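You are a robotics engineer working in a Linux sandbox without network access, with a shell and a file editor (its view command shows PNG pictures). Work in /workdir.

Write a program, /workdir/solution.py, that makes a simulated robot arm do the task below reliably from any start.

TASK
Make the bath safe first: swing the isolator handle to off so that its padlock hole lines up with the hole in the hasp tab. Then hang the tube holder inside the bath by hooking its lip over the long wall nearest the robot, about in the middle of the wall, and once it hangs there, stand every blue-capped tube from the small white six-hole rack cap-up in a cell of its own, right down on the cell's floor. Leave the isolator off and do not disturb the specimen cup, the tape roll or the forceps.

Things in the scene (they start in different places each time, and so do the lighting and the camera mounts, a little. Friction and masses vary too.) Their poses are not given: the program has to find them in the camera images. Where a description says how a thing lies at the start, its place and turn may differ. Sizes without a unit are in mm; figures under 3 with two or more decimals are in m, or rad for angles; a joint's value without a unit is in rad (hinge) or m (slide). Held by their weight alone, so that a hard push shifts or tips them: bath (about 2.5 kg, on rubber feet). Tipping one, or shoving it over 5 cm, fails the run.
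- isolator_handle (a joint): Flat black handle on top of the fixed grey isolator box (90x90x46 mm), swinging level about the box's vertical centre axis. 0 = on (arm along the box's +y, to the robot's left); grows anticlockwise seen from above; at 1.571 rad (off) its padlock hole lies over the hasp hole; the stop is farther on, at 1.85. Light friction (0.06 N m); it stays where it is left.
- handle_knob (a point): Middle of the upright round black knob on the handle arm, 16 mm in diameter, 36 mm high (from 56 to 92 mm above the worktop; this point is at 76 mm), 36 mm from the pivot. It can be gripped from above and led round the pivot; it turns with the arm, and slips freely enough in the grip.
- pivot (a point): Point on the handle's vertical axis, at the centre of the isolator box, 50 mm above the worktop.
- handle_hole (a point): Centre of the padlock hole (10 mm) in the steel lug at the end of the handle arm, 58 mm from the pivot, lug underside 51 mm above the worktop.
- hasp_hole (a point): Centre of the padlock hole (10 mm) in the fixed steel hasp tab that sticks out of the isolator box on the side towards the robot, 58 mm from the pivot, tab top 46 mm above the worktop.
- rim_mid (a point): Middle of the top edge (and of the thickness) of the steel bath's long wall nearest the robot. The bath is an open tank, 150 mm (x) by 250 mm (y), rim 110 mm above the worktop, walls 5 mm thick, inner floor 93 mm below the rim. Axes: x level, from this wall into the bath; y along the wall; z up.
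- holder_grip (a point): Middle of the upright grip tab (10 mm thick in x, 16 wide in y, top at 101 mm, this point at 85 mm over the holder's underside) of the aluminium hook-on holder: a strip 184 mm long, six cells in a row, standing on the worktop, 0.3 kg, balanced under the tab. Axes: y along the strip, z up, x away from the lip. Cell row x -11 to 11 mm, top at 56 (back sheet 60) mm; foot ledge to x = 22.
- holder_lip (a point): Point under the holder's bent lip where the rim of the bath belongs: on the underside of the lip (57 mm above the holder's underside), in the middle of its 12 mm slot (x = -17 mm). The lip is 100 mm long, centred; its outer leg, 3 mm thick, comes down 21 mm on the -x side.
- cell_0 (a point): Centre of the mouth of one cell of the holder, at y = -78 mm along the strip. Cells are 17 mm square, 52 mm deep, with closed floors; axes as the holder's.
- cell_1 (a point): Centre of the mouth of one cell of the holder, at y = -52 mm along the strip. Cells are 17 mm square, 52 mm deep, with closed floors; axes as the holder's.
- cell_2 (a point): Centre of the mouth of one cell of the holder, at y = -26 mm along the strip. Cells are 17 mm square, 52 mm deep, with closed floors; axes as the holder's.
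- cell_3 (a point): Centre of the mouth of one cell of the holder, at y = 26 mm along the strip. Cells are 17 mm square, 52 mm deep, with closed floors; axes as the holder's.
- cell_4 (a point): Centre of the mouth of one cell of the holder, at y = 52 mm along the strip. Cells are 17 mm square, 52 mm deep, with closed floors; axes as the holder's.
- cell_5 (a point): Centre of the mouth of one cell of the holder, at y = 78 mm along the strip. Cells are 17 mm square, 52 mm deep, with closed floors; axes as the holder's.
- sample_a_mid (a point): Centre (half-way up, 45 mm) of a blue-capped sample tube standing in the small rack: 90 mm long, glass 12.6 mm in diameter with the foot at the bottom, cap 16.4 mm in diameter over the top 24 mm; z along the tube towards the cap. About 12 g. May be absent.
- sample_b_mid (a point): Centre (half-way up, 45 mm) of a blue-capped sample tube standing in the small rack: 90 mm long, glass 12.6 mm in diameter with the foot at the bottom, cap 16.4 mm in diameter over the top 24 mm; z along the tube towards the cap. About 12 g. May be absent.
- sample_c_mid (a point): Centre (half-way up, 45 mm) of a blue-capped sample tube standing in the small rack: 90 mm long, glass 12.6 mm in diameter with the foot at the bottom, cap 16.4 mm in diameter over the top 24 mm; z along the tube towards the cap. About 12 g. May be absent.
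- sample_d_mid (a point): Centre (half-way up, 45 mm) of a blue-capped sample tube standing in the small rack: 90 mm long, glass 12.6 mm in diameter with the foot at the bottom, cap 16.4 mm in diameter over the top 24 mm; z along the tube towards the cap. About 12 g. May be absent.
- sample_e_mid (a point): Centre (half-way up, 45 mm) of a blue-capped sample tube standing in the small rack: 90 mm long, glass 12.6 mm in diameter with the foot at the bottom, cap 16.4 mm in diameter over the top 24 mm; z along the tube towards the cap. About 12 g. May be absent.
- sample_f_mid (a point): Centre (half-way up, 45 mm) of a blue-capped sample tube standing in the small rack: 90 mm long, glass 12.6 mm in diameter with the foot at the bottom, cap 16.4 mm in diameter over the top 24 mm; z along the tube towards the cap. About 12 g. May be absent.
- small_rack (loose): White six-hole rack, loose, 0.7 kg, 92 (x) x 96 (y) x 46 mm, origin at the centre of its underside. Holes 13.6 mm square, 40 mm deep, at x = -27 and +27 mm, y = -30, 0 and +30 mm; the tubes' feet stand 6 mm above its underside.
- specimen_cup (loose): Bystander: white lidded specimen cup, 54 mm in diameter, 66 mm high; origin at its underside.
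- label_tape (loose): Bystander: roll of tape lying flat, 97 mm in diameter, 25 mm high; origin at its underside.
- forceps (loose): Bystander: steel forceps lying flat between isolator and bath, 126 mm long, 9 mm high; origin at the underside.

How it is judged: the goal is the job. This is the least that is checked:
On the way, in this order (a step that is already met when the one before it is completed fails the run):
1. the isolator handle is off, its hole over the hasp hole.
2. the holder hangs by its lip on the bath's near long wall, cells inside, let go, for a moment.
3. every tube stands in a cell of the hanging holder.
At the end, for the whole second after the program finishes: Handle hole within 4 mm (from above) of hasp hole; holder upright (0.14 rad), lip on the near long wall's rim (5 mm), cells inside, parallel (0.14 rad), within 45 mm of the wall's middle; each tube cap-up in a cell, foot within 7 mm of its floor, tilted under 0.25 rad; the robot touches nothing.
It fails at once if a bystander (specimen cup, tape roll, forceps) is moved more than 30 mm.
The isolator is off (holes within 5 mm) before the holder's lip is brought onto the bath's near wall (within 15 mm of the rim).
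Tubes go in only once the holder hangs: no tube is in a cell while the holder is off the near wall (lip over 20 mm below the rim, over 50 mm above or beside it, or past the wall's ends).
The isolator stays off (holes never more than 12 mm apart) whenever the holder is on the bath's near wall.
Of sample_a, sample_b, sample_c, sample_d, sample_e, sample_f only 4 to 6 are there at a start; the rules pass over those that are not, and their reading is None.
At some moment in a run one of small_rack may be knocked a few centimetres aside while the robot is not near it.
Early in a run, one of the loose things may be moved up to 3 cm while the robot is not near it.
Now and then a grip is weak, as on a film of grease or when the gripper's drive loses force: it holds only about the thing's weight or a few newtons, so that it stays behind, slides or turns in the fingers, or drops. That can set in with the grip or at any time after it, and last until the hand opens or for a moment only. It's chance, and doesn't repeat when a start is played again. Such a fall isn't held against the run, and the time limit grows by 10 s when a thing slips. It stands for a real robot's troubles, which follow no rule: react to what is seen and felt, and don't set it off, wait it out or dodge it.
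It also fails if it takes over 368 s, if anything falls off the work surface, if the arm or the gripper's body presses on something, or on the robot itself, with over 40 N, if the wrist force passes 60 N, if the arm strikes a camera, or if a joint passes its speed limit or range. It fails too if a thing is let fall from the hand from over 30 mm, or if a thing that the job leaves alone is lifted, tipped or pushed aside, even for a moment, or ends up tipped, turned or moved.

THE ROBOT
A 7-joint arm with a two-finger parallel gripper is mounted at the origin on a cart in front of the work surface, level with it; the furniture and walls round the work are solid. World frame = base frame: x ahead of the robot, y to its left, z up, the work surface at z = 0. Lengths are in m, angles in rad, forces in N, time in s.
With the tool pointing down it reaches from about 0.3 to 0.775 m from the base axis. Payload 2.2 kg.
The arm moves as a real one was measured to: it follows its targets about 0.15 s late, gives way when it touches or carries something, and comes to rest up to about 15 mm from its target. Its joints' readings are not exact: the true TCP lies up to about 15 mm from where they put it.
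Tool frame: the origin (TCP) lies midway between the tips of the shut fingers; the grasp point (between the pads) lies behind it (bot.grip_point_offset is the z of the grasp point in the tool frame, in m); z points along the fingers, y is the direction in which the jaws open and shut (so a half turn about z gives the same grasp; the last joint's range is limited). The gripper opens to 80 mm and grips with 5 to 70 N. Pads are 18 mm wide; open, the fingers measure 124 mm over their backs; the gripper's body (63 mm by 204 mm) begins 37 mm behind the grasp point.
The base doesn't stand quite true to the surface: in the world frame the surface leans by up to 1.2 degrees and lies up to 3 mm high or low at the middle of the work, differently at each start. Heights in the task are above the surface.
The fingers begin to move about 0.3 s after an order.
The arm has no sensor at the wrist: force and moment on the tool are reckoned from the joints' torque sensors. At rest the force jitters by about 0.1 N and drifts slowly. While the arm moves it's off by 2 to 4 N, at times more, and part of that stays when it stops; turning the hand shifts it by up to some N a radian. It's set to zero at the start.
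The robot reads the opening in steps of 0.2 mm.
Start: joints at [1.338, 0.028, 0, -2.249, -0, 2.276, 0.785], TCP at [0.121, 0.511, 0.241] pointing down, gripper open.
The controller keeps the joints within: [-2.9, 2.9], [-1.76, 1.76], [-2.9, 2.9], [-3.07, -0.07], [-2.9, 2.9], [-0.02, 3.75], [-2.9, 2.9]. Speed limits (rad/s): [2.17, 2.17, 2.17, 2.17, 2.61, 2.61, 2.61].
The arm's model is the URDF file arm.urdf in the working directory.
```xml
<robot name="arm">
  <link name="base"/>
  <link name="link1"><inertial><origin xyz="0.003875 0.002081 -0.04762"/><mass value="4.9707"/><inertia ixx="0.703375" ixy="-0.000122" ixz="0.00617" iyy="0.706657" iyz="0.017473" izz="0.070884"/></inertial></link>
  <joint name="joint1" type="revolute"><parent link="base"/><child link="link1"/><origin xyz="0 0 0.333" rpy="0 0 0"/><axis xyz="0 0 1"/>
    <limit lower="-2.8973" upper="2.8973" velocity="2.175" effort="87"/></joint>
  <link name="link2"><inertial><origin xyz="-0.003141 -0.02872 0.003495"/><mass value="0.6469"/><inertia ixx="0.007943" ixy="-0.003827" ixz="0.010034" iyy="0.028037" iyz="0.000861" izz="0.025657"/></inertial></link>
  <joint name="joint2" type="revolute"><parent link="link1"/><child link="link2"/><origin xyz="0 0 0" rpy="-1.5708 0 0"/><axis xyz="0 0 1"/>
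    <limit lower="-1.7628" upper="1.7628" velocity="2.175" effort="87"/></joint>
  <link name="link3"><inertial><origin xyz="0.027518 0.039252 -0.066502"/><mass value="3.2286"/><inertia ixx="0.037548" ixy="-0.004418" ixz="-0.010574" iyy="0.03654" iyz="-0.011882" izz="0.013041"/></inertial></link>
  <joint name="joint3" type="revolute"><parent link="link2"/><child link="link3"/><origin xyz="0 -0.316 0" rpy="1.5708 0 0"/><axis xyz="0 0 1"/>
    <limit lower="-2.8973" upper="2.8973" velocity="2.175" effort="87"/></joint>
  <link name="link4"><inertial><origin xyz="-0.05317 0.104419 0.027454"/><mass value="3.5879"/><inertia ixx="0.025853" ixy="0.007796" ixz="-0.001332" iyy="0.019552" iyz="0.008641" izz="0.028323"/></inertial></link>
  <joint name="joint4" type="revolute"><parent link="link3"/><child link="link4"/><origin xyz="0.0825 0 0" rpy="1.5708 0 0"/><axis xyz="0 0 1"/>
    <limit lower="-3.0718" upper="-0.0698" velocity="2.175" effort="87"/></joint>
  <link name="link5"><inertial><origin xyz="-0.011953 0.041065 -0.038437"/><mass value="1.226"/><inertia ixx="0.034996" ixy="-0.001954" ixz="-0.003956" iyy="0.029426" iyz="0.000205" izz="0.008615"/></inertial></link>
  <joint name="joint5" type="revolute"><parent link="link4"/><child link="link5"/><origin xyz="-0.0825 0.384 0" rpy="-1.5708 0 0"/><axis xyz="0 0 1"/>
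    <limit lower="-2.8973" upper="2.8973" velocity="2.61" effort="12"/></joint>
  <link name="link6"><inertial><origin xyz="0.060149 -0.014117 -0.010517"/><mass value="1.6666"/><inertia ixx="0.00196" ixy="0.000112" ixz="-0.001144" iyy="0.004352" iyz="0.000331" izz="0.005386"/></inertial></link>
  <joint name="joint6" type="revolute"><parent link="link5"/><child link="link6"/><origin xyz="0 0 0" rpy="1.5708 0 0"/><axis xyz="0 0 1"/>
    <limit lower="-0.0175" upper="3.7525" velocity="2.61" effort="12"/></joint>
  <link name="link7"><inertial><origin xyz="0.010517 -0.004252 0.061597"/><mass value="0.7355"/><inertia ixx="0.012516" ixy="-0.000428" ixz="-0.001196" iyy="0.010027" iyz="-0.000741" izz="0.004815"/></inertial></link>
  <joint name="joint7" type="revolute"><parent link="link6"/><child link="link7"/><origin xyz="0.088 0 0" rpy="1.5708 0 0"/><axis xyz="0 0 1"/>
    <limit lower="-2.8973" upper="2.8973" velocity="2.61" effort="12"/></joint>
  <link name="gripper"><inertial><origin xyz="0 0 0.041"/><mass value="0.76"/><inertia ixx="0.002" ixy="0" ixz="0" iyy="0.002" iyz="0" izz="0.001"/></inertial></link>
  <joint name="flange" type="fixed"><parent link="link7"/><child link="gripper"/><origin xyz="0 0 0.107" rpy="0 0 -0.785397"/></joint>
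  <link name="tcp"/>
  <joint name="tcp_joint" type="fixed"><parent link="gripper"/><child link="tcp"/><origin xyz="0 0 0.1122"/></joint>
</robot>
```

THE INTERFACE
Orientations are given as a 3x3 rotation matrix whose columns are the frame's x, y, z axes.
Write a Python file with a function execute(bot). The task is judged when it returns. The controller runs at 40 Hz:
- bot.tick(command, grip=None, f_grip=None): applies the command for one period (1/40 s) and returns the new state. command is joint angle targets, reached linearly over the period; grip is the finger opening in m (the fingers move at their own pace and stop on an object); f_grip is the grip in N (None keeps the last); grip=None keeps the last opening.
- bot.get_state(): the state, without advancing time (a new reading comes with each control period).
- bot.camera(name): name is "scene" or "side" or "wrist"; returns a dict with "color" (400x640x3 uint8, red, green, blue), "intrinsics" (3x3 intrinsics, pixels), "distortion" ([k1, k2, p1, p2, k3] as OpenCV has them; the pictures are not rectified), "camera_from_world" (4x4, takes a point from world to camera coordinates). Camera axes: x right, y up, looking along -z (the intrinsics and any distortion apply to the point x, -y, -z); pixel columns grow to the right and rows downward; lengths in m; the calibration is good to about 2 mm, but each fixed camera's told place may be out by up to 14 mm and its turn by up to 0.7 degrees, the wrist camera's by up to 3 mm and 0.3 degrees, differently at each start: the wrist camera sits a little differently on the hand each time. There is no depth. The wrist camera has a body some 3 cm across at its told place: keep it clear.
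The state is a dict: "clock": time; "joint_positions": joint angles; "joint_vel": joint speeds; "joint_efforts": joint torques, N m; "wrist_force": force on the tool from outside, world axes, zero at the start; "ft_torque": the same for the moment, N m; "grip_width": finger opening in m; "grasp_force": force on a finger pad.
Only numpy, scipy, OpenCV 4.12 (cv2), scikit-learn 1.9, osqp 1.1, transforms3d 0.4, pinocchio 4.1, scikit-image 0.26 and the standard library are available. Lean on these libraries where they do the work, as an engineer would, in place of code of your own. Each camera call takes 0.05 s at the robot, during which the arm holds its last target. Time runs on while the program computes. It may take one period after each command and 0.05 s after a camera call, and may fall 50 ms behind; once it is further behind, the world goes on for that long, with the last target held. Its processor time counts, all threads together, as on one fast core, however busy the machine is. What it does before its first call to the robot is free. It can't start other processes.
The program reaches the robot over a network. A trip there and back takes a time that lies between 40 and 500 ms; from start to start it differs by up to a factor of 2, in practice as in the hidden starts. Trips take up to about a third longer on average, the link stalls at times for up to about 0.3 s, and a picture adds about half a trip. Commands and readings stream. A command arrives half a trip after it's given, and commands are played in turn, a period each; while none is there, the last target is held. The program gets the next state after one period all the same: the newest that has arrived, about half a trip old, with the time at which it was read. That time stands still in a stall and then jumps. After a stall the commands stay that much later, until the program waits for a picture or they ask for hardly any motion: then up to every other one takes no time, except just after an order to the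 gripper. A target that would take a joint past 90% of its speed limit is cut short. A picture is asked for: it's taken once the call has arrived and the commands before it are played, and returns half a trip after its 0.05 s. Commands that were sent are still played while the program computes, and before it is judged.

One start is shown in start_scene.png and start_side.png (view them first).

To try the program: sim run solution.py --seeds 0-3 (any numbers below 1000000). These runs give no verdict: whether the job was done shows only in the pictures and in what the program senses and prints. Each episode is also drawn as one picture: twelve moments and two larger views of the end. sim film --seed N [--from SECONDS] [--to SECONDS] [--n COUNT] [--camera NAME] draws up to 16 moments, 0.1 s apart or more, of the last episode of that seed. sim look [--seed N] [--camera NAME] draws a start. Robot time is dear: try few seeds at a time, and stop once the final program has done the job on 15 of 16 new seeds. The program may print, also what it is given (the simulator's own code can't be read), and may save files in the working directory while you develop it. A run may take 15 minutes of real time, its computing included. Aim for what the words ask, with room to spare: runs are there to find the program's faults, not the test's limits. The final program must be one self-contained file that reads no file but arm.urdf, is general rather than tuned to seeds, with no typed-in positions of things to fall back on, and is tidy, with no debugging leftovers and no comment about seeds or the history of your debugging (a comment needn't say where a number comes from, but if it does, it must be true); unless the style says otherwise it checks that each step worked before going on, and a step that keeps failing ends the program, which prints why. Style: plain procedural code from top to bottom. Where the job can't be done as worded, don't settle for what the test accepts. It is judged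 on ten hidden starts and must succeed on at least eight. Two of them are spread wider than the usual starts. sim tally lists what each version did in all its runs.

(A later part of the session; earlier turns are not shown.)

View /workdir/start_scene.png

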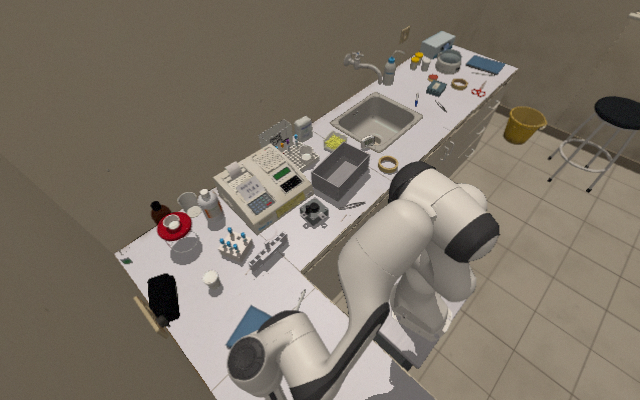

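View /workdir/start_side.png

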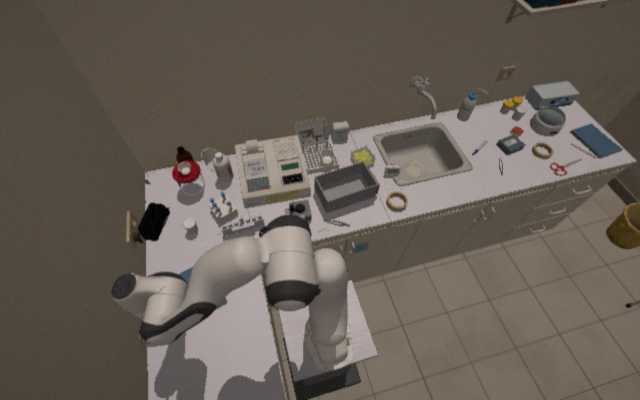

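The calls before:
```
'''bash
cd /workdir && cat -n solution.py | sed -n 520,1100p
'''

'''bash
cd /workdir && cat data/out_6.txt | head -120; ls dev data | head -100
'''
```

```text
   520	    u = np.linspace(0, 1, int(seconds / DT) + 2)
   521	    return 10 * u ** 3 - 15 * u ** 4 + 6 * u ** 5
   522	
   523	
   524	def joint_path(r, goals):
   525	    """Joint readings along straight lines through `goals`, with the distance run; None if out of reach."""
   526	    path, run, start = [r.q], [0.0], tool(r)
   527	    for goal in goals:
   528	        shift, turn = goal[:3, 3] - start[:3, 3], pin.log3(goal[:3, :3] @ start[:3, :3].T)
   529	        steps = int(max(norm(shift) / 0.008, norm(turn) / 0.04)) + 1
   530	        for u in np.arange(1, steps + 1) / steps:
   531	            T = np.eye(4)
   532	            T[:3, :3], T[:3, 3] = pin.exp3(u * turn) @ start[:3, :3], start[:3, 3] + u * shift
   533	            q = ik(r, T, path[-1])
   534	            if (q < LOW).any() or (q > HIGH).any() or norm(apart(tool_pose(r.belief, q), T)) > MM:
   535	                return None
   536	            path.append(q)
   537	            run.append(run[-1] + norm(shift) / steps)
   538	        start = goal
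   539	    return np.array(path), np.array(run)
   540	
   541	
   542	def move(r, *goals, speed=0.25, **contact):
   543	    """Go through `goals` at a mean `speed`, rounding the corners. False if a force stops the arm."""
   544	    plan = joint_path(r, goals)
   545	    if plan is None:
   546	        raise Failed("a pose that the job needs is out of the arm's reach")
   547	    path, run = plan
   548	    slowest = (abs(np.diff(path, axis=0)) / (0.44 * TOP_SPEED)).max(1)
   549	    times = np.r_[0, np.cumsum(np.maximum(np.diff(run) / speed, slowest) + 1e-6)]
   550	    at = ease(0.35 + times[-1]) * times[-1]
   551	    path = np.stack([np.interp(at, times, joint) for joint in path.T], 1)
   552	    if len(goals) > 1:
   553	        path = uniform_filter1d(np.pad(path, ((5, 5), (0, 0)), "edge"), 11, axis=0, mode="nearest")
   554	    return follow(r, path, **contact)
   555	
   556	
   557	def go(r, *goals, speed=0.25):
   558	    if not move(r, *goals, speed=speed):
   559	        raise Failed("the arm ran into something")
   560	
   561	
   562	def route(r, goal, height):
   563	    """Up to `height`, across, and down to `goal`. A wide turn of the hand goes the way the last joint allows."""
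   564	    start = tool(r)
   565	    up, over = (raised(T, max(0, height - T[2, 3])) for T in (start, goal))
   566	    yaws = [(yaw_of(T) - np.arctan2(T[1, 3], T[0, 3]) + 0.75 * np.pi) % (2 * np.pi) - 0.75 * np.pi
   567	            + np.arctan2(T[1, 3], T[0, 3]) for T in (up, over)]
   568	    halfway = [hand((up[:3, 3] + over[:3, 3]) / 2, np.mean(yaws))] if np.ptp(yaws) > 2.5 else []
   569	    return [up, *halfway, over, goal]
   570	
   571	
   572	def travel(r, goal, height):
   573	    go(r, *route(r, goal, height))
   574	
   575	
   576	def trim(r, goal, free=True):
   577	    """Take out, with the three big joints, what friction has left of the error in position."""
   578	    for _ in range(2):
   579	        error = goal[:3, 3] - tool(r)[:3, 3]
   580	        if norm(error) < 0.6 * MM:
   581	            return
   582	        step = np.zeros(7)
   583	        step[[0, 1, 3]] = np.linalg.solve(jacobian(r.q, TCP)[:3, [0, 1, 3]], error)
   584	        follow(r, r.q + np.outer(ease(0.25), step), limit=8, free=free)
   585	
   586	
   587	def arrive(r, goal, speed=0.1):
   588	    go(r, goal, speed=speed)
   589	    trim(r, goal)
   590	
   591	
   592	def let_go(r, opening, back):
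   593	    """Open the fingers and draw the hand back along them."""
   594	    r.load = 0.0
   595	    relax(r)
   596	    grip(r, opening)
   597	    go(r, tool(r) @ frame(z=-back), speed=0.1)
   598	
   599	
   600	# ---------------------------------------------------------------- finding things
   601	
   602	CAP_LEVEL = 87 * MM
   603	
   604	
   605	def sweep(r, x=0.44, height=0.33):
   606	    """Pictures, looking straight down, along the part of the worktop that the arm reaches."""
   607	    views = []
   608	    for y in (0.32, 0.02, -0.28):
   609	        travel(r, hand((x, y, height), 0, 0.35), 0.24)
   610	        views.append(look(r))
   611	    return views
   612	
   613	
   614	def middle_of(view):
   615	    return view.camera[:2, 3] + (0.04, -0.02)
   616	
   617	
   618	def spot_thing(r, views, name):
   619	    """Look for a standing thing all over the pictures and note its place. Returns whether it was seen."""
   620	    matches = [(*best_match(view, name, middle_of(view), 0.18, np.arange(-0.9, 0.9, 0.05), LOOSELY), view) for view in views]
   621	    rough, found, view = max(matches, key=lambda match: match[0] * match[1].score)
   622	    print("DBG survey", name, round(rough, 2), round(found.score, 2), found.pose[:3, 3])
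   623	    if rough < 0.3 or found.score < 0.5:
   624	        return False
   625	    r.places[name] = levelled(calibrate(r, view, name, found))
   626	    return True
   627	
   628	
   629	def survey(r):
   630	    """Find isolator, bath, holder, and the rack, which is where the most blue caps stand close together."""
   631	    cluster = []
   632	    for x, height in ((0.44, 0.33), (0.40, 0.38)):
   633	        views = sweep(r, x, height)
   634	        for view in views:
   635	            spots = cap_spots(view, middle_of(view), 0.22, CAP_LEVEL)
   636	            cluster = max([cluster] + [[b for b in spots if norm(b - a) < 0.09] for a in spots], key=len)
   637	        missing = [name for name in THINGS if name not in r.places and not spot_thing(r, views, name)]
   638	        missing += ["rack"] * (len(cluster) < 4)
   639	        if not missing:
   640	            r.rack, r.tubes = np.mean(cluster, axis=0), len(cluster)
   641	            print("DBG note cluster", len(cluster), r.rack)
   642	            return
   643	    raise Failed("not found: " + ", ".join(missing))
   644	
   645	
   646	def find(r, name, viewpoint):
   647	    """Go and look at a standing thing, which may have been moved; viewpoint(its pose) is where to put the hand."""
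   648	    for lift, radius in ((0.0, 0.06), (0.07, 0.12)):
   649	        travel(r, raised(viewpoint(r.places[name]), lift), 0.19)
   650	        if locate(r, look(r), name, radius):
   651	            return
   652	    raise Failed(f"the {name} is no longer to be seen where it was")
   653	
   654	
   655	# ---------------------------------------------------------------- the isolator
   656	
   657	def read_isolator(r):
   658	    """The handle's angle, seen from straight above."""
   659	    for turn in (1.3, 0.3, 2.0):
   660	        place = r.places["isolator"]
   661	        travel(r, place @ hand((-0.03, 0, 0.16), turn) @ frame(*-r.mount[:2, 3]), 0.19)
   662	        view = look(r)
   663	        if not locate(r, view, "isolator", 0.02, 0.1):
   664	            continue
   665	        place, spread = r.places["isolator"], np.array([0.2 * MM] * 3 + [1e-3, 1e-3, 0.2])
   666	        found = best_of(fit(view, HANDLE, place @ frame(yaw=angle), spread, [(ISOLATOR, place)])
   667	                        for angle in np.arange(-0.2, 1.95, 0.12))
   668	        print("DBG handle", found.score, yaw_of(inv(place) @ found.pose), r.state["clock"])
   669	        if found.score > 0.5:
   670	            return yaw_of(inv(place) @ found.pose)
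   671	    raise Failed("the isolator's handle cannot be made out")
   672	
   673	
   674	def swing_handle(r, angle):
   675	    """Lead the knob round the pivot from `angle` to off, the hand turning with it."""
   676	    arc = [r.places["isolator"] @ frame(yaw=a) @ hand((0, 36 * MM, 75 * MM), np.pi / 2 - 0.4)
   677	           for a in np.linspace(angle, np.pi / 2, 16)]
   678	    tick(r, grip=34 * MM)
   679	    arrive(r, raised(arc[0], 35 * MM), 0.2)
   680	    if move(r, arc[0], speed=0.06, limit=8) and take_hold(r, 16 * MM, 20):
   681	        if move(r, *arc[1:], speed=0.025, limit=15, free=False):
   682	            trim(r, arc[-1], free=False)
   683	    let_go(r, 34 * MM, 0.04)
   684	
   685	
   686	def switch_off(r, within=1.5 * MM):
   687	    """Swing the handle until the two padlock holes are seen to lie `within` each other."""
   688	    for swings_left in range(5, -1, -1):
   689	        angle = read_isolator(r)
   690	        if abs(angle - np.pi / 2) * 58 * MM < within:
   691	            return
   692	        if swings_left:
   693	            swing_handle(r, angle)
   694	    raise Failed("the isolator's handle will not go to off")
   695	
   696	
   697	# ---------------------------------------------------------------- the holder
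   698	
   699	LIP = np.array([-17, 0, 57]) * MM
   700	RIM = frame(-72.5 * MM, 0, 110 * MM)
   701	
   702	
   703	def holder_in_hand(r, view, held):
   704	    """The holder's pose in the tool frame, allowing for its having slid or turned; None if it is not there."""
   705	    if abs(view.opening - 10 * MM) > 3 * MM:
   706	        return None
   707	    spread, tab = np.array([1.5 * MM, 3 * MM, 4 * MM, 0.04, 0.02, 0.02]), inv(held)[:3, 3]
   708	    found = fit(view, HOLDER, view.tool @ held, spread, about=tab)
   709	    if found.score < 0.55:
   710	        guesses = [nudged(view.tool, np.array([0, 0, slide * MM, 0, turn, 0])) @ held
   711	                   for slide in range(0, 31, 6) for turn in np.arange(-0.24, 0.25, 0.08)]
   712	        found = best_of([found] + [fit(view, HOLDER, T, spread, about=tab) for T in guesses])
   713	    print("DBG held", found.score, apart(view.tool @ held, found.pose) * 1e3)
   714	    if found.score < 0.35:
   715	        raise Failed("the holder is in the fingers but cannot be made out")
   716	    return inv(view.tool) @ found.pose
   717	
   718	
   719	def pick_holder(r):
   720	    """Lift the holder by its tab. Returns its pose in the tool frame, or None if it did not come up properly."""
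   721	    def over(place, height=0.17):
   722	        return place @ hand((0, 0, height), np.pi / 2)
   723	
   724	    tick(r, grip=36 * MM)
   725	    find(r, "holder", over)
   726	    go(r, over(r.places["holder"], 0.12))
   727	    if not locate(r, look(r), "holder", 0.01, 0.05):
   728	        return None
   729	    arrive(r, over(r.places["holder"], 0.107))
   730	    gripping = over(r.places["holder"], 0.069)
   731	    if move(r, gripping, speed=0.06, limit=8) and take_hold(r, 10 * MM, 60):
   732	        expected = inv(tool(r)) @ r.places["holder"]
   733	        r.load = 3.0
   734	        go(r, raised(tool(r), 0.015), speed=0.05)
   735	        held = holder_in_hand(r, look(r), expected)
   736	        if held is not None and norm(apart(expected, held)[:3]) < 5 * MM and r.state["grasp_force"] > 40:
   737	            return held
   738	        if held is not None:
   739	            move(r, gripping, speed=0.02, limit=5, free=False)
   740	    let_go(r, 36 * MM, 0.05)
   741	    return None
   742	
   743	
   744	def see_bath(r, view, others):
   745	    found = fit(view, BATH, r.places["bath"], np.array([2 * MM, 2 * MM, 0.5 * MM, 0.002, 0.002, 0.005]), others,
   746	                reach=5, about=RIM[:3, 3])
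   747	    print("DBG bath", found.score, apart(r.places["bath"] @ RIM, found.pose @ RIM) * 1e3)
   748	    if found.score > 0.55:
   749	        r.places["bath"] = levelled(found.pose @ RIM) @ frame(x=-RIM[0, 3])
   750	
   751	
   752	def on_rim(r, inward=0.0, up=0.0):
   753	    """Pose of the upright holder with its lip over the middle of the near wall, shifted by so many mm."""
   754	    return r.places["bath"] @ RIM @ frame(inward * MM, 0, up * MM) @ frame(*-LIP)
   755	
   756	
   757	def hook_holder(r, held):
   758	    """Carry the holder to the bath, lower its lip onto the rim and let go, unless it is lost on the way."""
   759	    travel(r, on_rim(r, 10, 85) @ inv(held), (on_rim(r, 10, 85) @ inv(held))[2, 3])
   760	    for _ in range(3):
   761	        for inward, up in ((3, 32), (0, 26)):
   762	            view = look(r)
   763	            held = holder_in_hand(r, view, held)
   764	            if held is None:
   765	                return
   766	            see_bath(r, view, [(HOLDER, view.tool @ held)])
   767	            if move(r, on_rim(r, inward, up) @ inv(held), speed=0.06, limit=8):
   768	                trim(r, on_rim(r, inward, up) @ inv(held))
   769	        move(r, *(on_rim(r, *step) @ inv(held) for step in ((0, 12), (-3, 5), (-3, -1.5))), speed=0.02, limit=8, free=False)
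   770	        held = holder_in_hand(r, look(r), held)
   771	        if held is None:
   772	            return
   773	        print("DBG down", apart(on_rim(r), tool(r) @ held) * 1e3)
   774	        if apart(on_rim(r), tool(r) @ held)[2] < 4 * MM:
   775	            let_go(r, 46 * MM, 0.06)
   776	            return
   777	        go(r, raised(tool(r), 0.025), speed=0.05)
   778	    raise Failed("the holder's lip will not go down onto the rim")
   779	
   780	
   781	def see_hung(r, view, others=()):
   782	    """Find the holder on the rim. Returns whether it is seen hanging there.
   783	
   784	    The wall may lie anywhere in the lip's slot, and the holder leans until its bottom edge touches the wall.
   785	    """
   786	    see_bath(r, view, [(HOLDER, r.hung), *others])
   787	    rim = r.places["bath"] @ RIM
   788	    along = apply(inv(rim) @ r.hung, LIP)[1]
   789	    guesses = [nudged(rim, np.array([slide * MM, along, 0, 0, (slide + 3.5) / 57, 0])) @ frame(*-LIP)
   790	               for slide in (-3.5, -1.2, 1.2, 3.5)]
   791	    spread, others = np.array([2 * MM, 3 * MM, 1 * MM, 0.005, 0.02, 0.02]), [(BATH, r.places["bath"]), *others]
   792	
   793	    def merit(found):
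   794	        slide, *_, lean, _ = apart(rim, found.pose @ frame(*LIP))
   795	        return found.score - 2 * max(0, abs(lean - (slide / MM + 3.5) / 57) - 0.015)
   796	
   797	    found = max((fit(view, HOLDER, T, spread, others, reach=5, about=LIP) for T in [r.hung, *guesses]), key=merit)
   798	    print("DBG hung", found.score, apart(rim, found.pose @ frame(*LIP)) * 1e3)
   799	    if found.score > 0.4:
   800	        r.hung = found.pose
   801	    return found.score > 0.4
   802	
   803	
   804	def inspect_holder(r):
   805	    """A picture in which the whole holder is seen hanging on the rim, or None."""
   806	    for inward, height in ((0.02, 0.27), (0.05, 0.24)):
   807	        travel(r, on_rim(r) @ hand((inward, -0.02, height - 0.053), np.pi / 2), 0.2)
   808	        view = look(r)
   809	        if see_hung(r, view):
   810	            return view
   811	    return None
   812	
   813	
   814	def hang_holder(r):
   815	    find(r, "bath", lambda bath: bath @ RIM @ hand((0.02, 0, 0.13), np.pi / 2))
   816	    for _ in range(5):
   817	        held = pick_holder(r)
   818	        if held is None:
   819	            continue
   820	        hook_holder(r, held)
   821	        r.hung, r.load = on_rim(r), 0.0
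   822	        tick(r, grip=46 * MM)
   823	        if inspect_holder(r) is not None:
   824	            return
   825	        if not spot_thing(r, sweep(r), "holder"):
   826	            raise Failed("the holder has fallen, and does not stand upright on the worktop")
   827	    raise Failed("the holder keeps slipping from the fingers")
   828	
   829	
   830	# ---------------------------------------------------------------- the tubes
   831	
   832	CAP_MIDDLE = np.array([0, 0, 80 * MM])
   833	
   834	
   835	def turned(tube, axis):
   836	    """A tube's pose turned about the middle of its cap by the rotation vector `axis`, in its own frame."""
   837	    return nudged(tube @ frame(*CAP_MIDDLE), np.r_[0, 0, 0, axis]) @ frame(*-CAP_MIDDLE)
   838	
   839	
   840	def fit_tube(view, shape, guess, spread):
   841	    return fit(view, shape, guess, np.array(spread), [(GLASS, guess)], 6, "tint", about=CAP_MIDDLE)
   842	
   843	
   844	def tube_in_hand(r, view, held):
   845	    """The tube's pose in the tool frame, allowing for its having slid or turned; None if it is not there."""
   846	    if not 10 * MM < view.opening < 19 * MM:
   847	        return None
   848	    spread = 1.5 * MM, 0.7 * MM, 2 * MM, 0.005, 0.02, 1e-3
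   849	    found = fit_tube(view, TUBE_ENDS, view.tool @ held, spread)
   850	    if found.score < 0.6:
   851	        cap = best_of(fit_tube(view, CAP, view.tool @ held @ frame(x=shift * MM, z=-slide * MM), spread)
   852	                      for slide in range(-6, 22, 3) for shift in (-3, 0, 3))
   853	        moved = best_of(fit_tube(view, TUBE_ENDS, turned(cap.pose, (0, turn, 0)), spread) for turn in np.arange(-0.48, 0.5, 0.04))
   854	        print("DBG slip?", found.score, moved.score)
   855	        found = moved if moved.score > found.score + 0.08 else found
   856	    print("DBG tube", found.score, apart(view.tool @ held, found.pose) * 1e3, r.state["grasp_force"])
   857	    return inv(view.tool) @ found.pose
   858	
   859	
   860	def standing_tube(view, spots, index):
   861	    """Fit the cap of the tube that stands in the rack near spots[index]."""
   862	    others = [(CAP, frame(*spot, 6 * MM)) for i, spot in enumerate(spots) if i != index]
   863	    spread = np.array([3 * MM, 3 * MM, 1 * MM, 1e-3, 1e-3, 1e-3])
   864	    return fit(view, CAP, frame(*spots[index], 6 * MM), spread, others, channel="tint")
   865	
   866	
   867	def tubes_in_rack(r, expected):
   868	    """Places (x, y) of the tubes that stand in the rack, which may have been moved."""
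   869	    tick(r, grip=30 * MM)
   870	    for height, yaw in ((0.23, 0.8), (0.30, 0.0)):
   871	        travel(r, hand((*r.rack, height), yaw), 0.21)
   872	        view = look(r)
   873	        spots = cap_spots(view, r.rack, 0.14, CAP_LEVEL)
   874	        fits = [standing_tube(view, spots, i) for i in range(len(spots))]
   875	        print("DBG caps", np.array([f.score for f in fits]))
   876	        tubes = [found.pose[:2, 3] for found in fits if found.score > 0.45]
   877	        if len(tubes) >= expected:
   878	            break
   879	    if tubes:
   880	        r.rack = np.mean(tubes, axis=0)
   881	    return tubes
   882	
   883	
   884	def choose_grasp(tubes, failed):
   885	    """Index of the tube to take and the hand's yaw, unlike the `failed` (place, yaw) tries.
   886	
   887	    The fingers must pass between the other caps. Beyond that the cap should be in clear view, and
   888	    the wide gripper body should lie along the worktop rather than reach to the back of it.
   889	    """
   890	    def merit(choice):
   891	        index, yaw = choice
   892	        local = [apply(inv(frame(*tubes[index], 0, yaw)), (*other, 0)) / MM for i, other in enumerate(tubes) if i != index]
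   893	        room = min([16] + [norm([max(0, abs(x) - 10.5), max(0, abs(y) - 29)]) for x, y, _ in local])
   894	        hidden = any(0 < x < 45 and abs(y) < 25 for x, y, _ in local)
   895	        tried = sum(norm(place - tubes[index]) < 0.01 and abs(yaw - then) < 0.6 for place, then in failed)
   896	        return room - 3 * hidden - 2 * abs(yaw - 0.3) - 4 * tried
   897	
   898	    return max(((index, yaw) for index in range(len(tubes)) for yaw in np.arange(-0.7, 2.7, 0.1)), key=merit)
   899	
   900	
   901	def pick_tube(r, tubes, index, yaw):
   902	    """Draw a tube out of the rack by its cap. Returns its pose in the tool frame, or None if it did not come."""
   903	    go(r, hand((*tubes[index], 0.113), yaw))
   904	    found = standing_tube(look(r), tubes, index)
   905	    print("DBG cap", found.score, (found.pose[:3, 3] - [*tubes[index], 0.006]) * 1e3, yaw)
   906	    if found.score < 0.35:
   907	        return None
   908	    tube = frame(*found.pose[:3, 3], yaw)
   909	    arrive(r, tube @ hand((0, 0, 0.097), 0))
   910	    if not (move(r, tube @ hand((0, 0, 0.069), 0), speed=0.05, limit=6) and take_hold(r, 16 * MM, 25)):
   911	        let_go(r, 30 * MM, 0.05)
   912	        return None
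   913	    held = inv(tool(r)) @ tube
   914	    held[1, 3] = 0.0
   915	    go(r, raised(tool(r), 0.05), speed=0.06)
   916	    return tube_in_hand(r, look(r), held)
   917	
   918	
   919	def in_cell(r, cell, height=0.0):
   920	    """Pose of a tube whose foot is `height` above the floor of a cell."""
   921	    return r.hung @ frame(0, CELLS[cell] * MM, 4 * MM + height, np.pi / 2)
   922	
   923	
   924	def insert_tube(r, held, cell):
   925	    """Stand the held tube in a cell and let go, unless it is lost on the way."""
   926	    slanted = -held[2, 2] < np.cos(0.5)
   927	    depth = 12 * MM if slanted else 2 * MM      # a slanted hand must stay clear of the bath's rim
   928	    for aside in ((0, 0), (0, 0), (2, 0), (-2, 0), (0, 2), (0, -2)):
   929	        travel(r, in_cell(r, cell) @ hand((0, 0, 0.148), 0), 0.255 if aside == (0, 0) else 0.0)
   930	        view = look(r)
   931	        held = tube_in_hand(r, view, held)
   932	        if held is None:
   933	            return
   934	        if not see_hung(r, view, [(TUBE, view.tool @ held)]) and inspect_holder(r) is None:
   935	            raise Failed("the holder is no longer to be seen on the bath's wall")
   936	
   937	        def at(height):
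   938	            return in_cell(r, cell, height) @ frame(aside[0] * MM, aside[1] * MM) @ inv(held)
   939	
   940	        if slanted or norm(tool(r)[:2, 3] - at(0.056)[:2, 3]) > 15 * MM:
   941	            travel(r, at(0.07), 0.255)
   942	        arrive(r, at(0.056))
   943	        move(r, at(depth), speed=0.04, limit=4.5, free=False)
   944	        print("DBG inserted", apart(in_cell(r, cell), tool(r) @ held) * 1e3, r.state["clock"])
   945	        if apart(in_cell(r, cell), tool(r) @ held)[2] < depth + 10 * MM:
   946	            let_go(r, 30 * MM, 0.04)
   947	            go(r, raised(tool(r), 0.04))
   948	            return
   949	        go(r, at(0.07), speed=0.06)
   950	    raise Failed("a tube will not go into its cell")
   951	
   952	
   953	def filled_cells(r):
   954	    """The cells in which a tube is seen to stand."""
   955	    tick(r, grip=46 * MM)
   956	    view = inspect_holder(r)
   957	    if view is None:
   958	        raise Failed("the holder is no longer to be seen on the bath's wall")
   959	    tubes = [in_cell(r, cell) for cell in range(len(CELLS))]
   960	    spots = cap_spots(view, r.hung[:2, 3], 0.13, apply(tubes[0], CAP_MIDDLE)[2])
   961	    print("DBG cells", *[apply(inv(r.hung), (*s, apply(tubes[0], CAP_MIDDLE)[2]))[:2] * 1e3 for s in spots])
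   962	    return [cell for cell, tube in enumerate(tubes) if any(norm(spot - apply(tube, CAP_MIDDLE)[:2]) < 10 * MM for spot in spots)]
   963	
   964	
   965	def find_fallen_tube(r):
   966	    """Pose (x upwards) of a tube that lies or leans on the worktop."""
   967	    def caps_outside_bath(view, centre, radius):
   968	        corners = np.vstack([solid["points"] for solid in BATH[:4]])
   969	        outline = cv2.convexHull(project(view, apply(r.places["bath"], np.vstack([corners, corners * [1, 1, 1.35]]))).astype(np.int32))
   970	        cv2.fillConvexPoly(view.caps, outline, 0)
   971	        return cap_spots(view, centre, radius, 8 * MM)
   972	
   973	    for spot in [spot for view in sweep(r) for spot in caps_outside_bath(view, middle_of(view), 0.22)]:
   974	        views, pixels = [], []
   975	        for side in (0.045, -0.045):
   976	            travel(r, hand((spot[0], spot[1] + side, 0.19), 0), 0.19)
   977	            view = look(r)
   978	            near = sorted(caps_outside_bath(view, spot, 0.07), key=lambda other: norm(other - spot))
   979	            if near:
   980	                views.append(view)
   981	                pixels.append(project(view, (*near[0], 8 * MM)))
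   982	        if len(views) < 2:
   983	            continue
   984	        cap = cv2.triangulatePoints(*(view.K @ inv(view.camera)[:3] for view in views), *pixels).ravel()
   985	        cap = cap[:3] / cap[3]
   986	        slopes = [0.03] if cap[2] < 14 * MM else [0.03, np.arcsin(min(1, (cap[2] - 6 * MM) / (74 * MM)))]
   987	        guesses = [turned(frame(*(cap - CAP_MIDDLE), yaw), (0, slope - np.pi / 2, 0))
   988	                   for slope in slopes for yaw in np.arange(0, 2 * np.pi, 0.1)]
   989	        found = best_of(fit_tube(views[1], TUBE_ENDS, T, [1 * MM, 2 * MM, 3 * MM, 0.08, 0.03, 1e-3]) for T in guesses)
   990	        print("DBG stray", spot, cap * 1e3, found.score, apply(found.pose, CAP_MIDDLE) * 1e3, found.pose[:3, 2])
   991	        if found.score > 0.5:
   992	            return found.pose
   993	    raise Failed("a tube has fallen where it cannot be picked up")
   994	
   995	
   996	def clashes(r, pose):
   997	    """Whether the gripper's body, lowered to `pose`, would meet the bath or the isolator."""
   998	    body = apply(pose, np.array([(x, y, z) for x in (-34, 0, 34) for y in range(-105, 106, 15) for z in (-44, -110)]) * MM)
   999	    bath, isolator = (apply(inv(r.places[name]), body) / MM for name in ("bath", "isolator"))
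  1000	    return (((abs(bath[:, :2]) < (78, 128)).all(1) & (bath[:, 2] < 115)).any()
  1001	            or ((abs(isolator[:, :2]) < (65, 50)).all(1) & (isolator[:, 2] < 95)).any())
  1002	
  1003	
  1004	def pick_fallen_tube(r):
  1005	    """Take a fallen tube by its cap, from as far behind as the worktop allows. Returns its pose in the tool frame."""
  1006	    tube = find_fallen_tube(r)
  1007	    cap, slope = apply(tube, CAP_MIDDLE), np.arcsin(tube[2, 2])
  1008	    for skew in (0, 0.4, -0.4, 0.8, -0.8):      # closing, the fingers swing the tube into line
  1009	        yaw = np.arctan2(-tube[1, 2], -tube[0, 2]) + skew
  1010	        grasp = hand(cap, yaw, 0.45) @ frame(z=-r.bot.grip_point_offset)
  1011	        grasp = raised(grasp, max(0, 6 * MM - grasp[2, 3]))
  1012	        way = route(r, raised(grasp, 0.12), 0.19)
  1013	        if clashes(r, grasp) or joint_path(r, way + [grasp]) is None:
  1014	            continue
  1015	        tick(r, grip=(36 + 30 * abs(skew)) * MM)
  1016	        go(r, *way)
  1017	        move(r, grasp, speed=0.035, limit=5)
  1018	        print("DBG stray try", skew, (tool(r)[:3, 3] - grasp[:3, 3]) * 1e3)
  1019	        if tool(r)[2, 3] > grasp[2, 3] + 3 * MM:
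  1020	            go(r, way[-1], speed=0.1)
  1021	            continue
  1022	        take_hold(r, 16 * MM, 25)
  1023	        held = inv(tool(r)) @ turned(frame(*(cap - CAP_MIDDLE), yaw), (0, slope - np.pi / 2, 0))
  1024	        go(r, way[-1], speed=0.08)
  1025	        return tube_in_hand(r, look(r), held)
  1026	    raise Failed("a tube has fallen where the gripper has no room to pick it up")
  1027	
  1028	
  1029	def load_tubes(r):
  1030	    """Fill the cells from the far end, so that the camera looks at each over empty ones."""
  1031	    filled, failed, last = [], [], len(CELLS) - 1
  1032	    for _ in range(12):
  1033	        tubes = tubes_in_rack(r, r.tubes - len(filled))
  1034	        r.tubes = max(r.tubes, len(filled) + len(tubes))
  1035	        print("DBG tubes", len(tubes), len(filled))
  1036	        if len(filled) == r.tubes:
  1037	            return
  1038	        if tubes:
  1039	            index, yaw = choose_grasp(tubes, failed)
  1040	            held, cell = pick_tube(r, tubes, index, yaw), min(set(range(len(CELLS))) - set(filled))
  1041	            if held is None:
  1042	                failed.append((tubes[index], yaw))
  1043	        elif last not in filled:
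  1044	            held, cell = pick_fallen_tube(r), last
  1045	        else:
  1046	            raise Failed("a fallen tube can only be stood in the end cell, and that is taken")
  1047	        if held is not None:
  1048	            insert_tube(r, held, cell)
  1049	            filled = filled_cells(r)
  1050	    raise Failed("the tubes keep slipping from the fingers")
  1051	
  1052	
  1053	def execute(bot):
  1054	    np.set_printoptions(precision=2, suppress=True, linewidth=170)  # DBG
  1055	    state = bot.get_state()
  1056	    q = np.array(state["joint_positions"])
  1057	    r = SimpleNamespace(bot=bot, state=state, q=q, target=q.copy(), lag=1.0, drag=DRAG.copy(), load=0.0,
  1058	                        mount=None, belief=np.zeros(len(DOUBT)), doubt=np.diag(DOUBT ** 2),
  1059	                        places={}, hung=None, rack=None, tubes=0)
  1060	    try:
  1061	        calibrate_mount(r)
  1062	        survey(r)
  1063	        switch_off(r)
  1064	        hang_holder(r)
  1065	        load_tubes(r)
  1066	        switch_off(r, within=2.5 * MM)
  1067	        print(f"Done: the isolator is off, the holder hangs in the bath, and its cells hold all {r.tubes} tubes.")
  1068	    except Failed as why:
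  1069	        print(f"Stopped: {why}.")
```

```text
seed 6: ran (73.46 s, 3.46 s of it while the program computed)
  peaks (forces smoothed over 0.04 s; joint_speed as a share of its limit): {'wrist_N': 3.32, 'joint_speed': 0.55}
  printed:
    DBG pads 0.78055423 [-0.11  1.26 -2.59  1.88 -1.41  0.58]
    DBG kalman 2.1
    DBG survey isolator 0.56 0.82 [0.48 0.01 0.01]
    DBG kalman 0.9
    DBG survey bath 0.83 0.93 [ 0.52 -0.29  0.01]
    DBG kalman 5.0
    DBG survey holder 0.47 0.79 [0.43 0.24 0.01]
    DBG kalman 2.7
    DBG note cluster 6 [0.62 0.3 ]
    DBG locate isolator 0.8812586 [ -6.21   1.37  -0.38  -2.83   0.98 -14.38]
    DBG kalman 0.9
    DBG handle 0.9248432 0.231303798443941 12.6667
    DBG hold 0.01551 19.998666644096375
    DBG locate isolator 0.7958812 [-0.17  0.04 -0.09 -1.95  3.8   0.37]
    DBG kalman 0.4
    DBG handle 0.5956804 1.6099994238071227 27.3917
    DBG hold 0.01551 20.000070333480835
    DBG locate isolator 0.802149 [-0.11 -0.08  0.03 -1.26  2.46 -0.56]
    DBG kalman 0.2
    DBG handle 0.68951195 1.6143863507803489 39.5583
    DBG hold 0.01551 20.001204013824463
    DBG locate isolator 0.7945182 [-0.11 -0.07 -0.   -1.47  2.73  0.24]
    DBG kalman 0.2
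    DBG handle 0.64433134 1.6128332785220632 50.3667
    DBG hold 0.01551 20.000992119312286
    DBG locate isolator 0.8009602 [-0.09 -0.06  0.   -1.45  2.57  0.07]
    DBG kalman 0.1
    DBG handle 0.6220495 1.6095634300226465 61.1333
    DBG hold 0.01551 20.000647008419037
    DBG locate isolator 0.80107665 [-0.09 -0.08  0.02 -1.92  2.24 -0.09]
    DBG kalman 0.1
    DBG handle 0.6611095 1.609045755639729 71.975
    Stopped: the isolator's handle will not go to off.
seed 6 drawn, picture: /workdir/pics/film_24_6.png
1 run
data:
fits_0.pkl
fits_1.pkl
fits_10.pkl
fits_11.pkl
fits_12.pkl
fits_17.pkl
fits_20.pkl
fits_21.pkl
fits_23.pkl
fits_25.pkl
fits_26.pkl
fits_27.pkl
fits_6.pkl
out_0.txt
out_1.txt
out_10.txt
out_11.txt
out_12.txt
out_17.txt
out_20.txt
out_21.txt
out_23.txt
out_25.txt
out_26.txt
out_27.txt
out_6.txt
p0.pkl
p1.pkl
p2_11.pkl
p2_8.pkl
run_0.pkl
run_1.pkl
run_10.pkl
run_11.pkl
run_12.pkl
run_17.pkl
run_20.pkl
run_21.pkl
run_23.pkl
run_25.pkl
run_26.pkl
run_27.pkl
run_6.pkl
w

dev:
ba.py
ba2.py
batch.sh
ed.py
grips.py
kin.py
mot.py
ov.py
p0.py
p1.py
p2.py
p2_main.py
plot.py
rec.py
run.sh
shapes.py
show.py
sum.sh
vis.py
```

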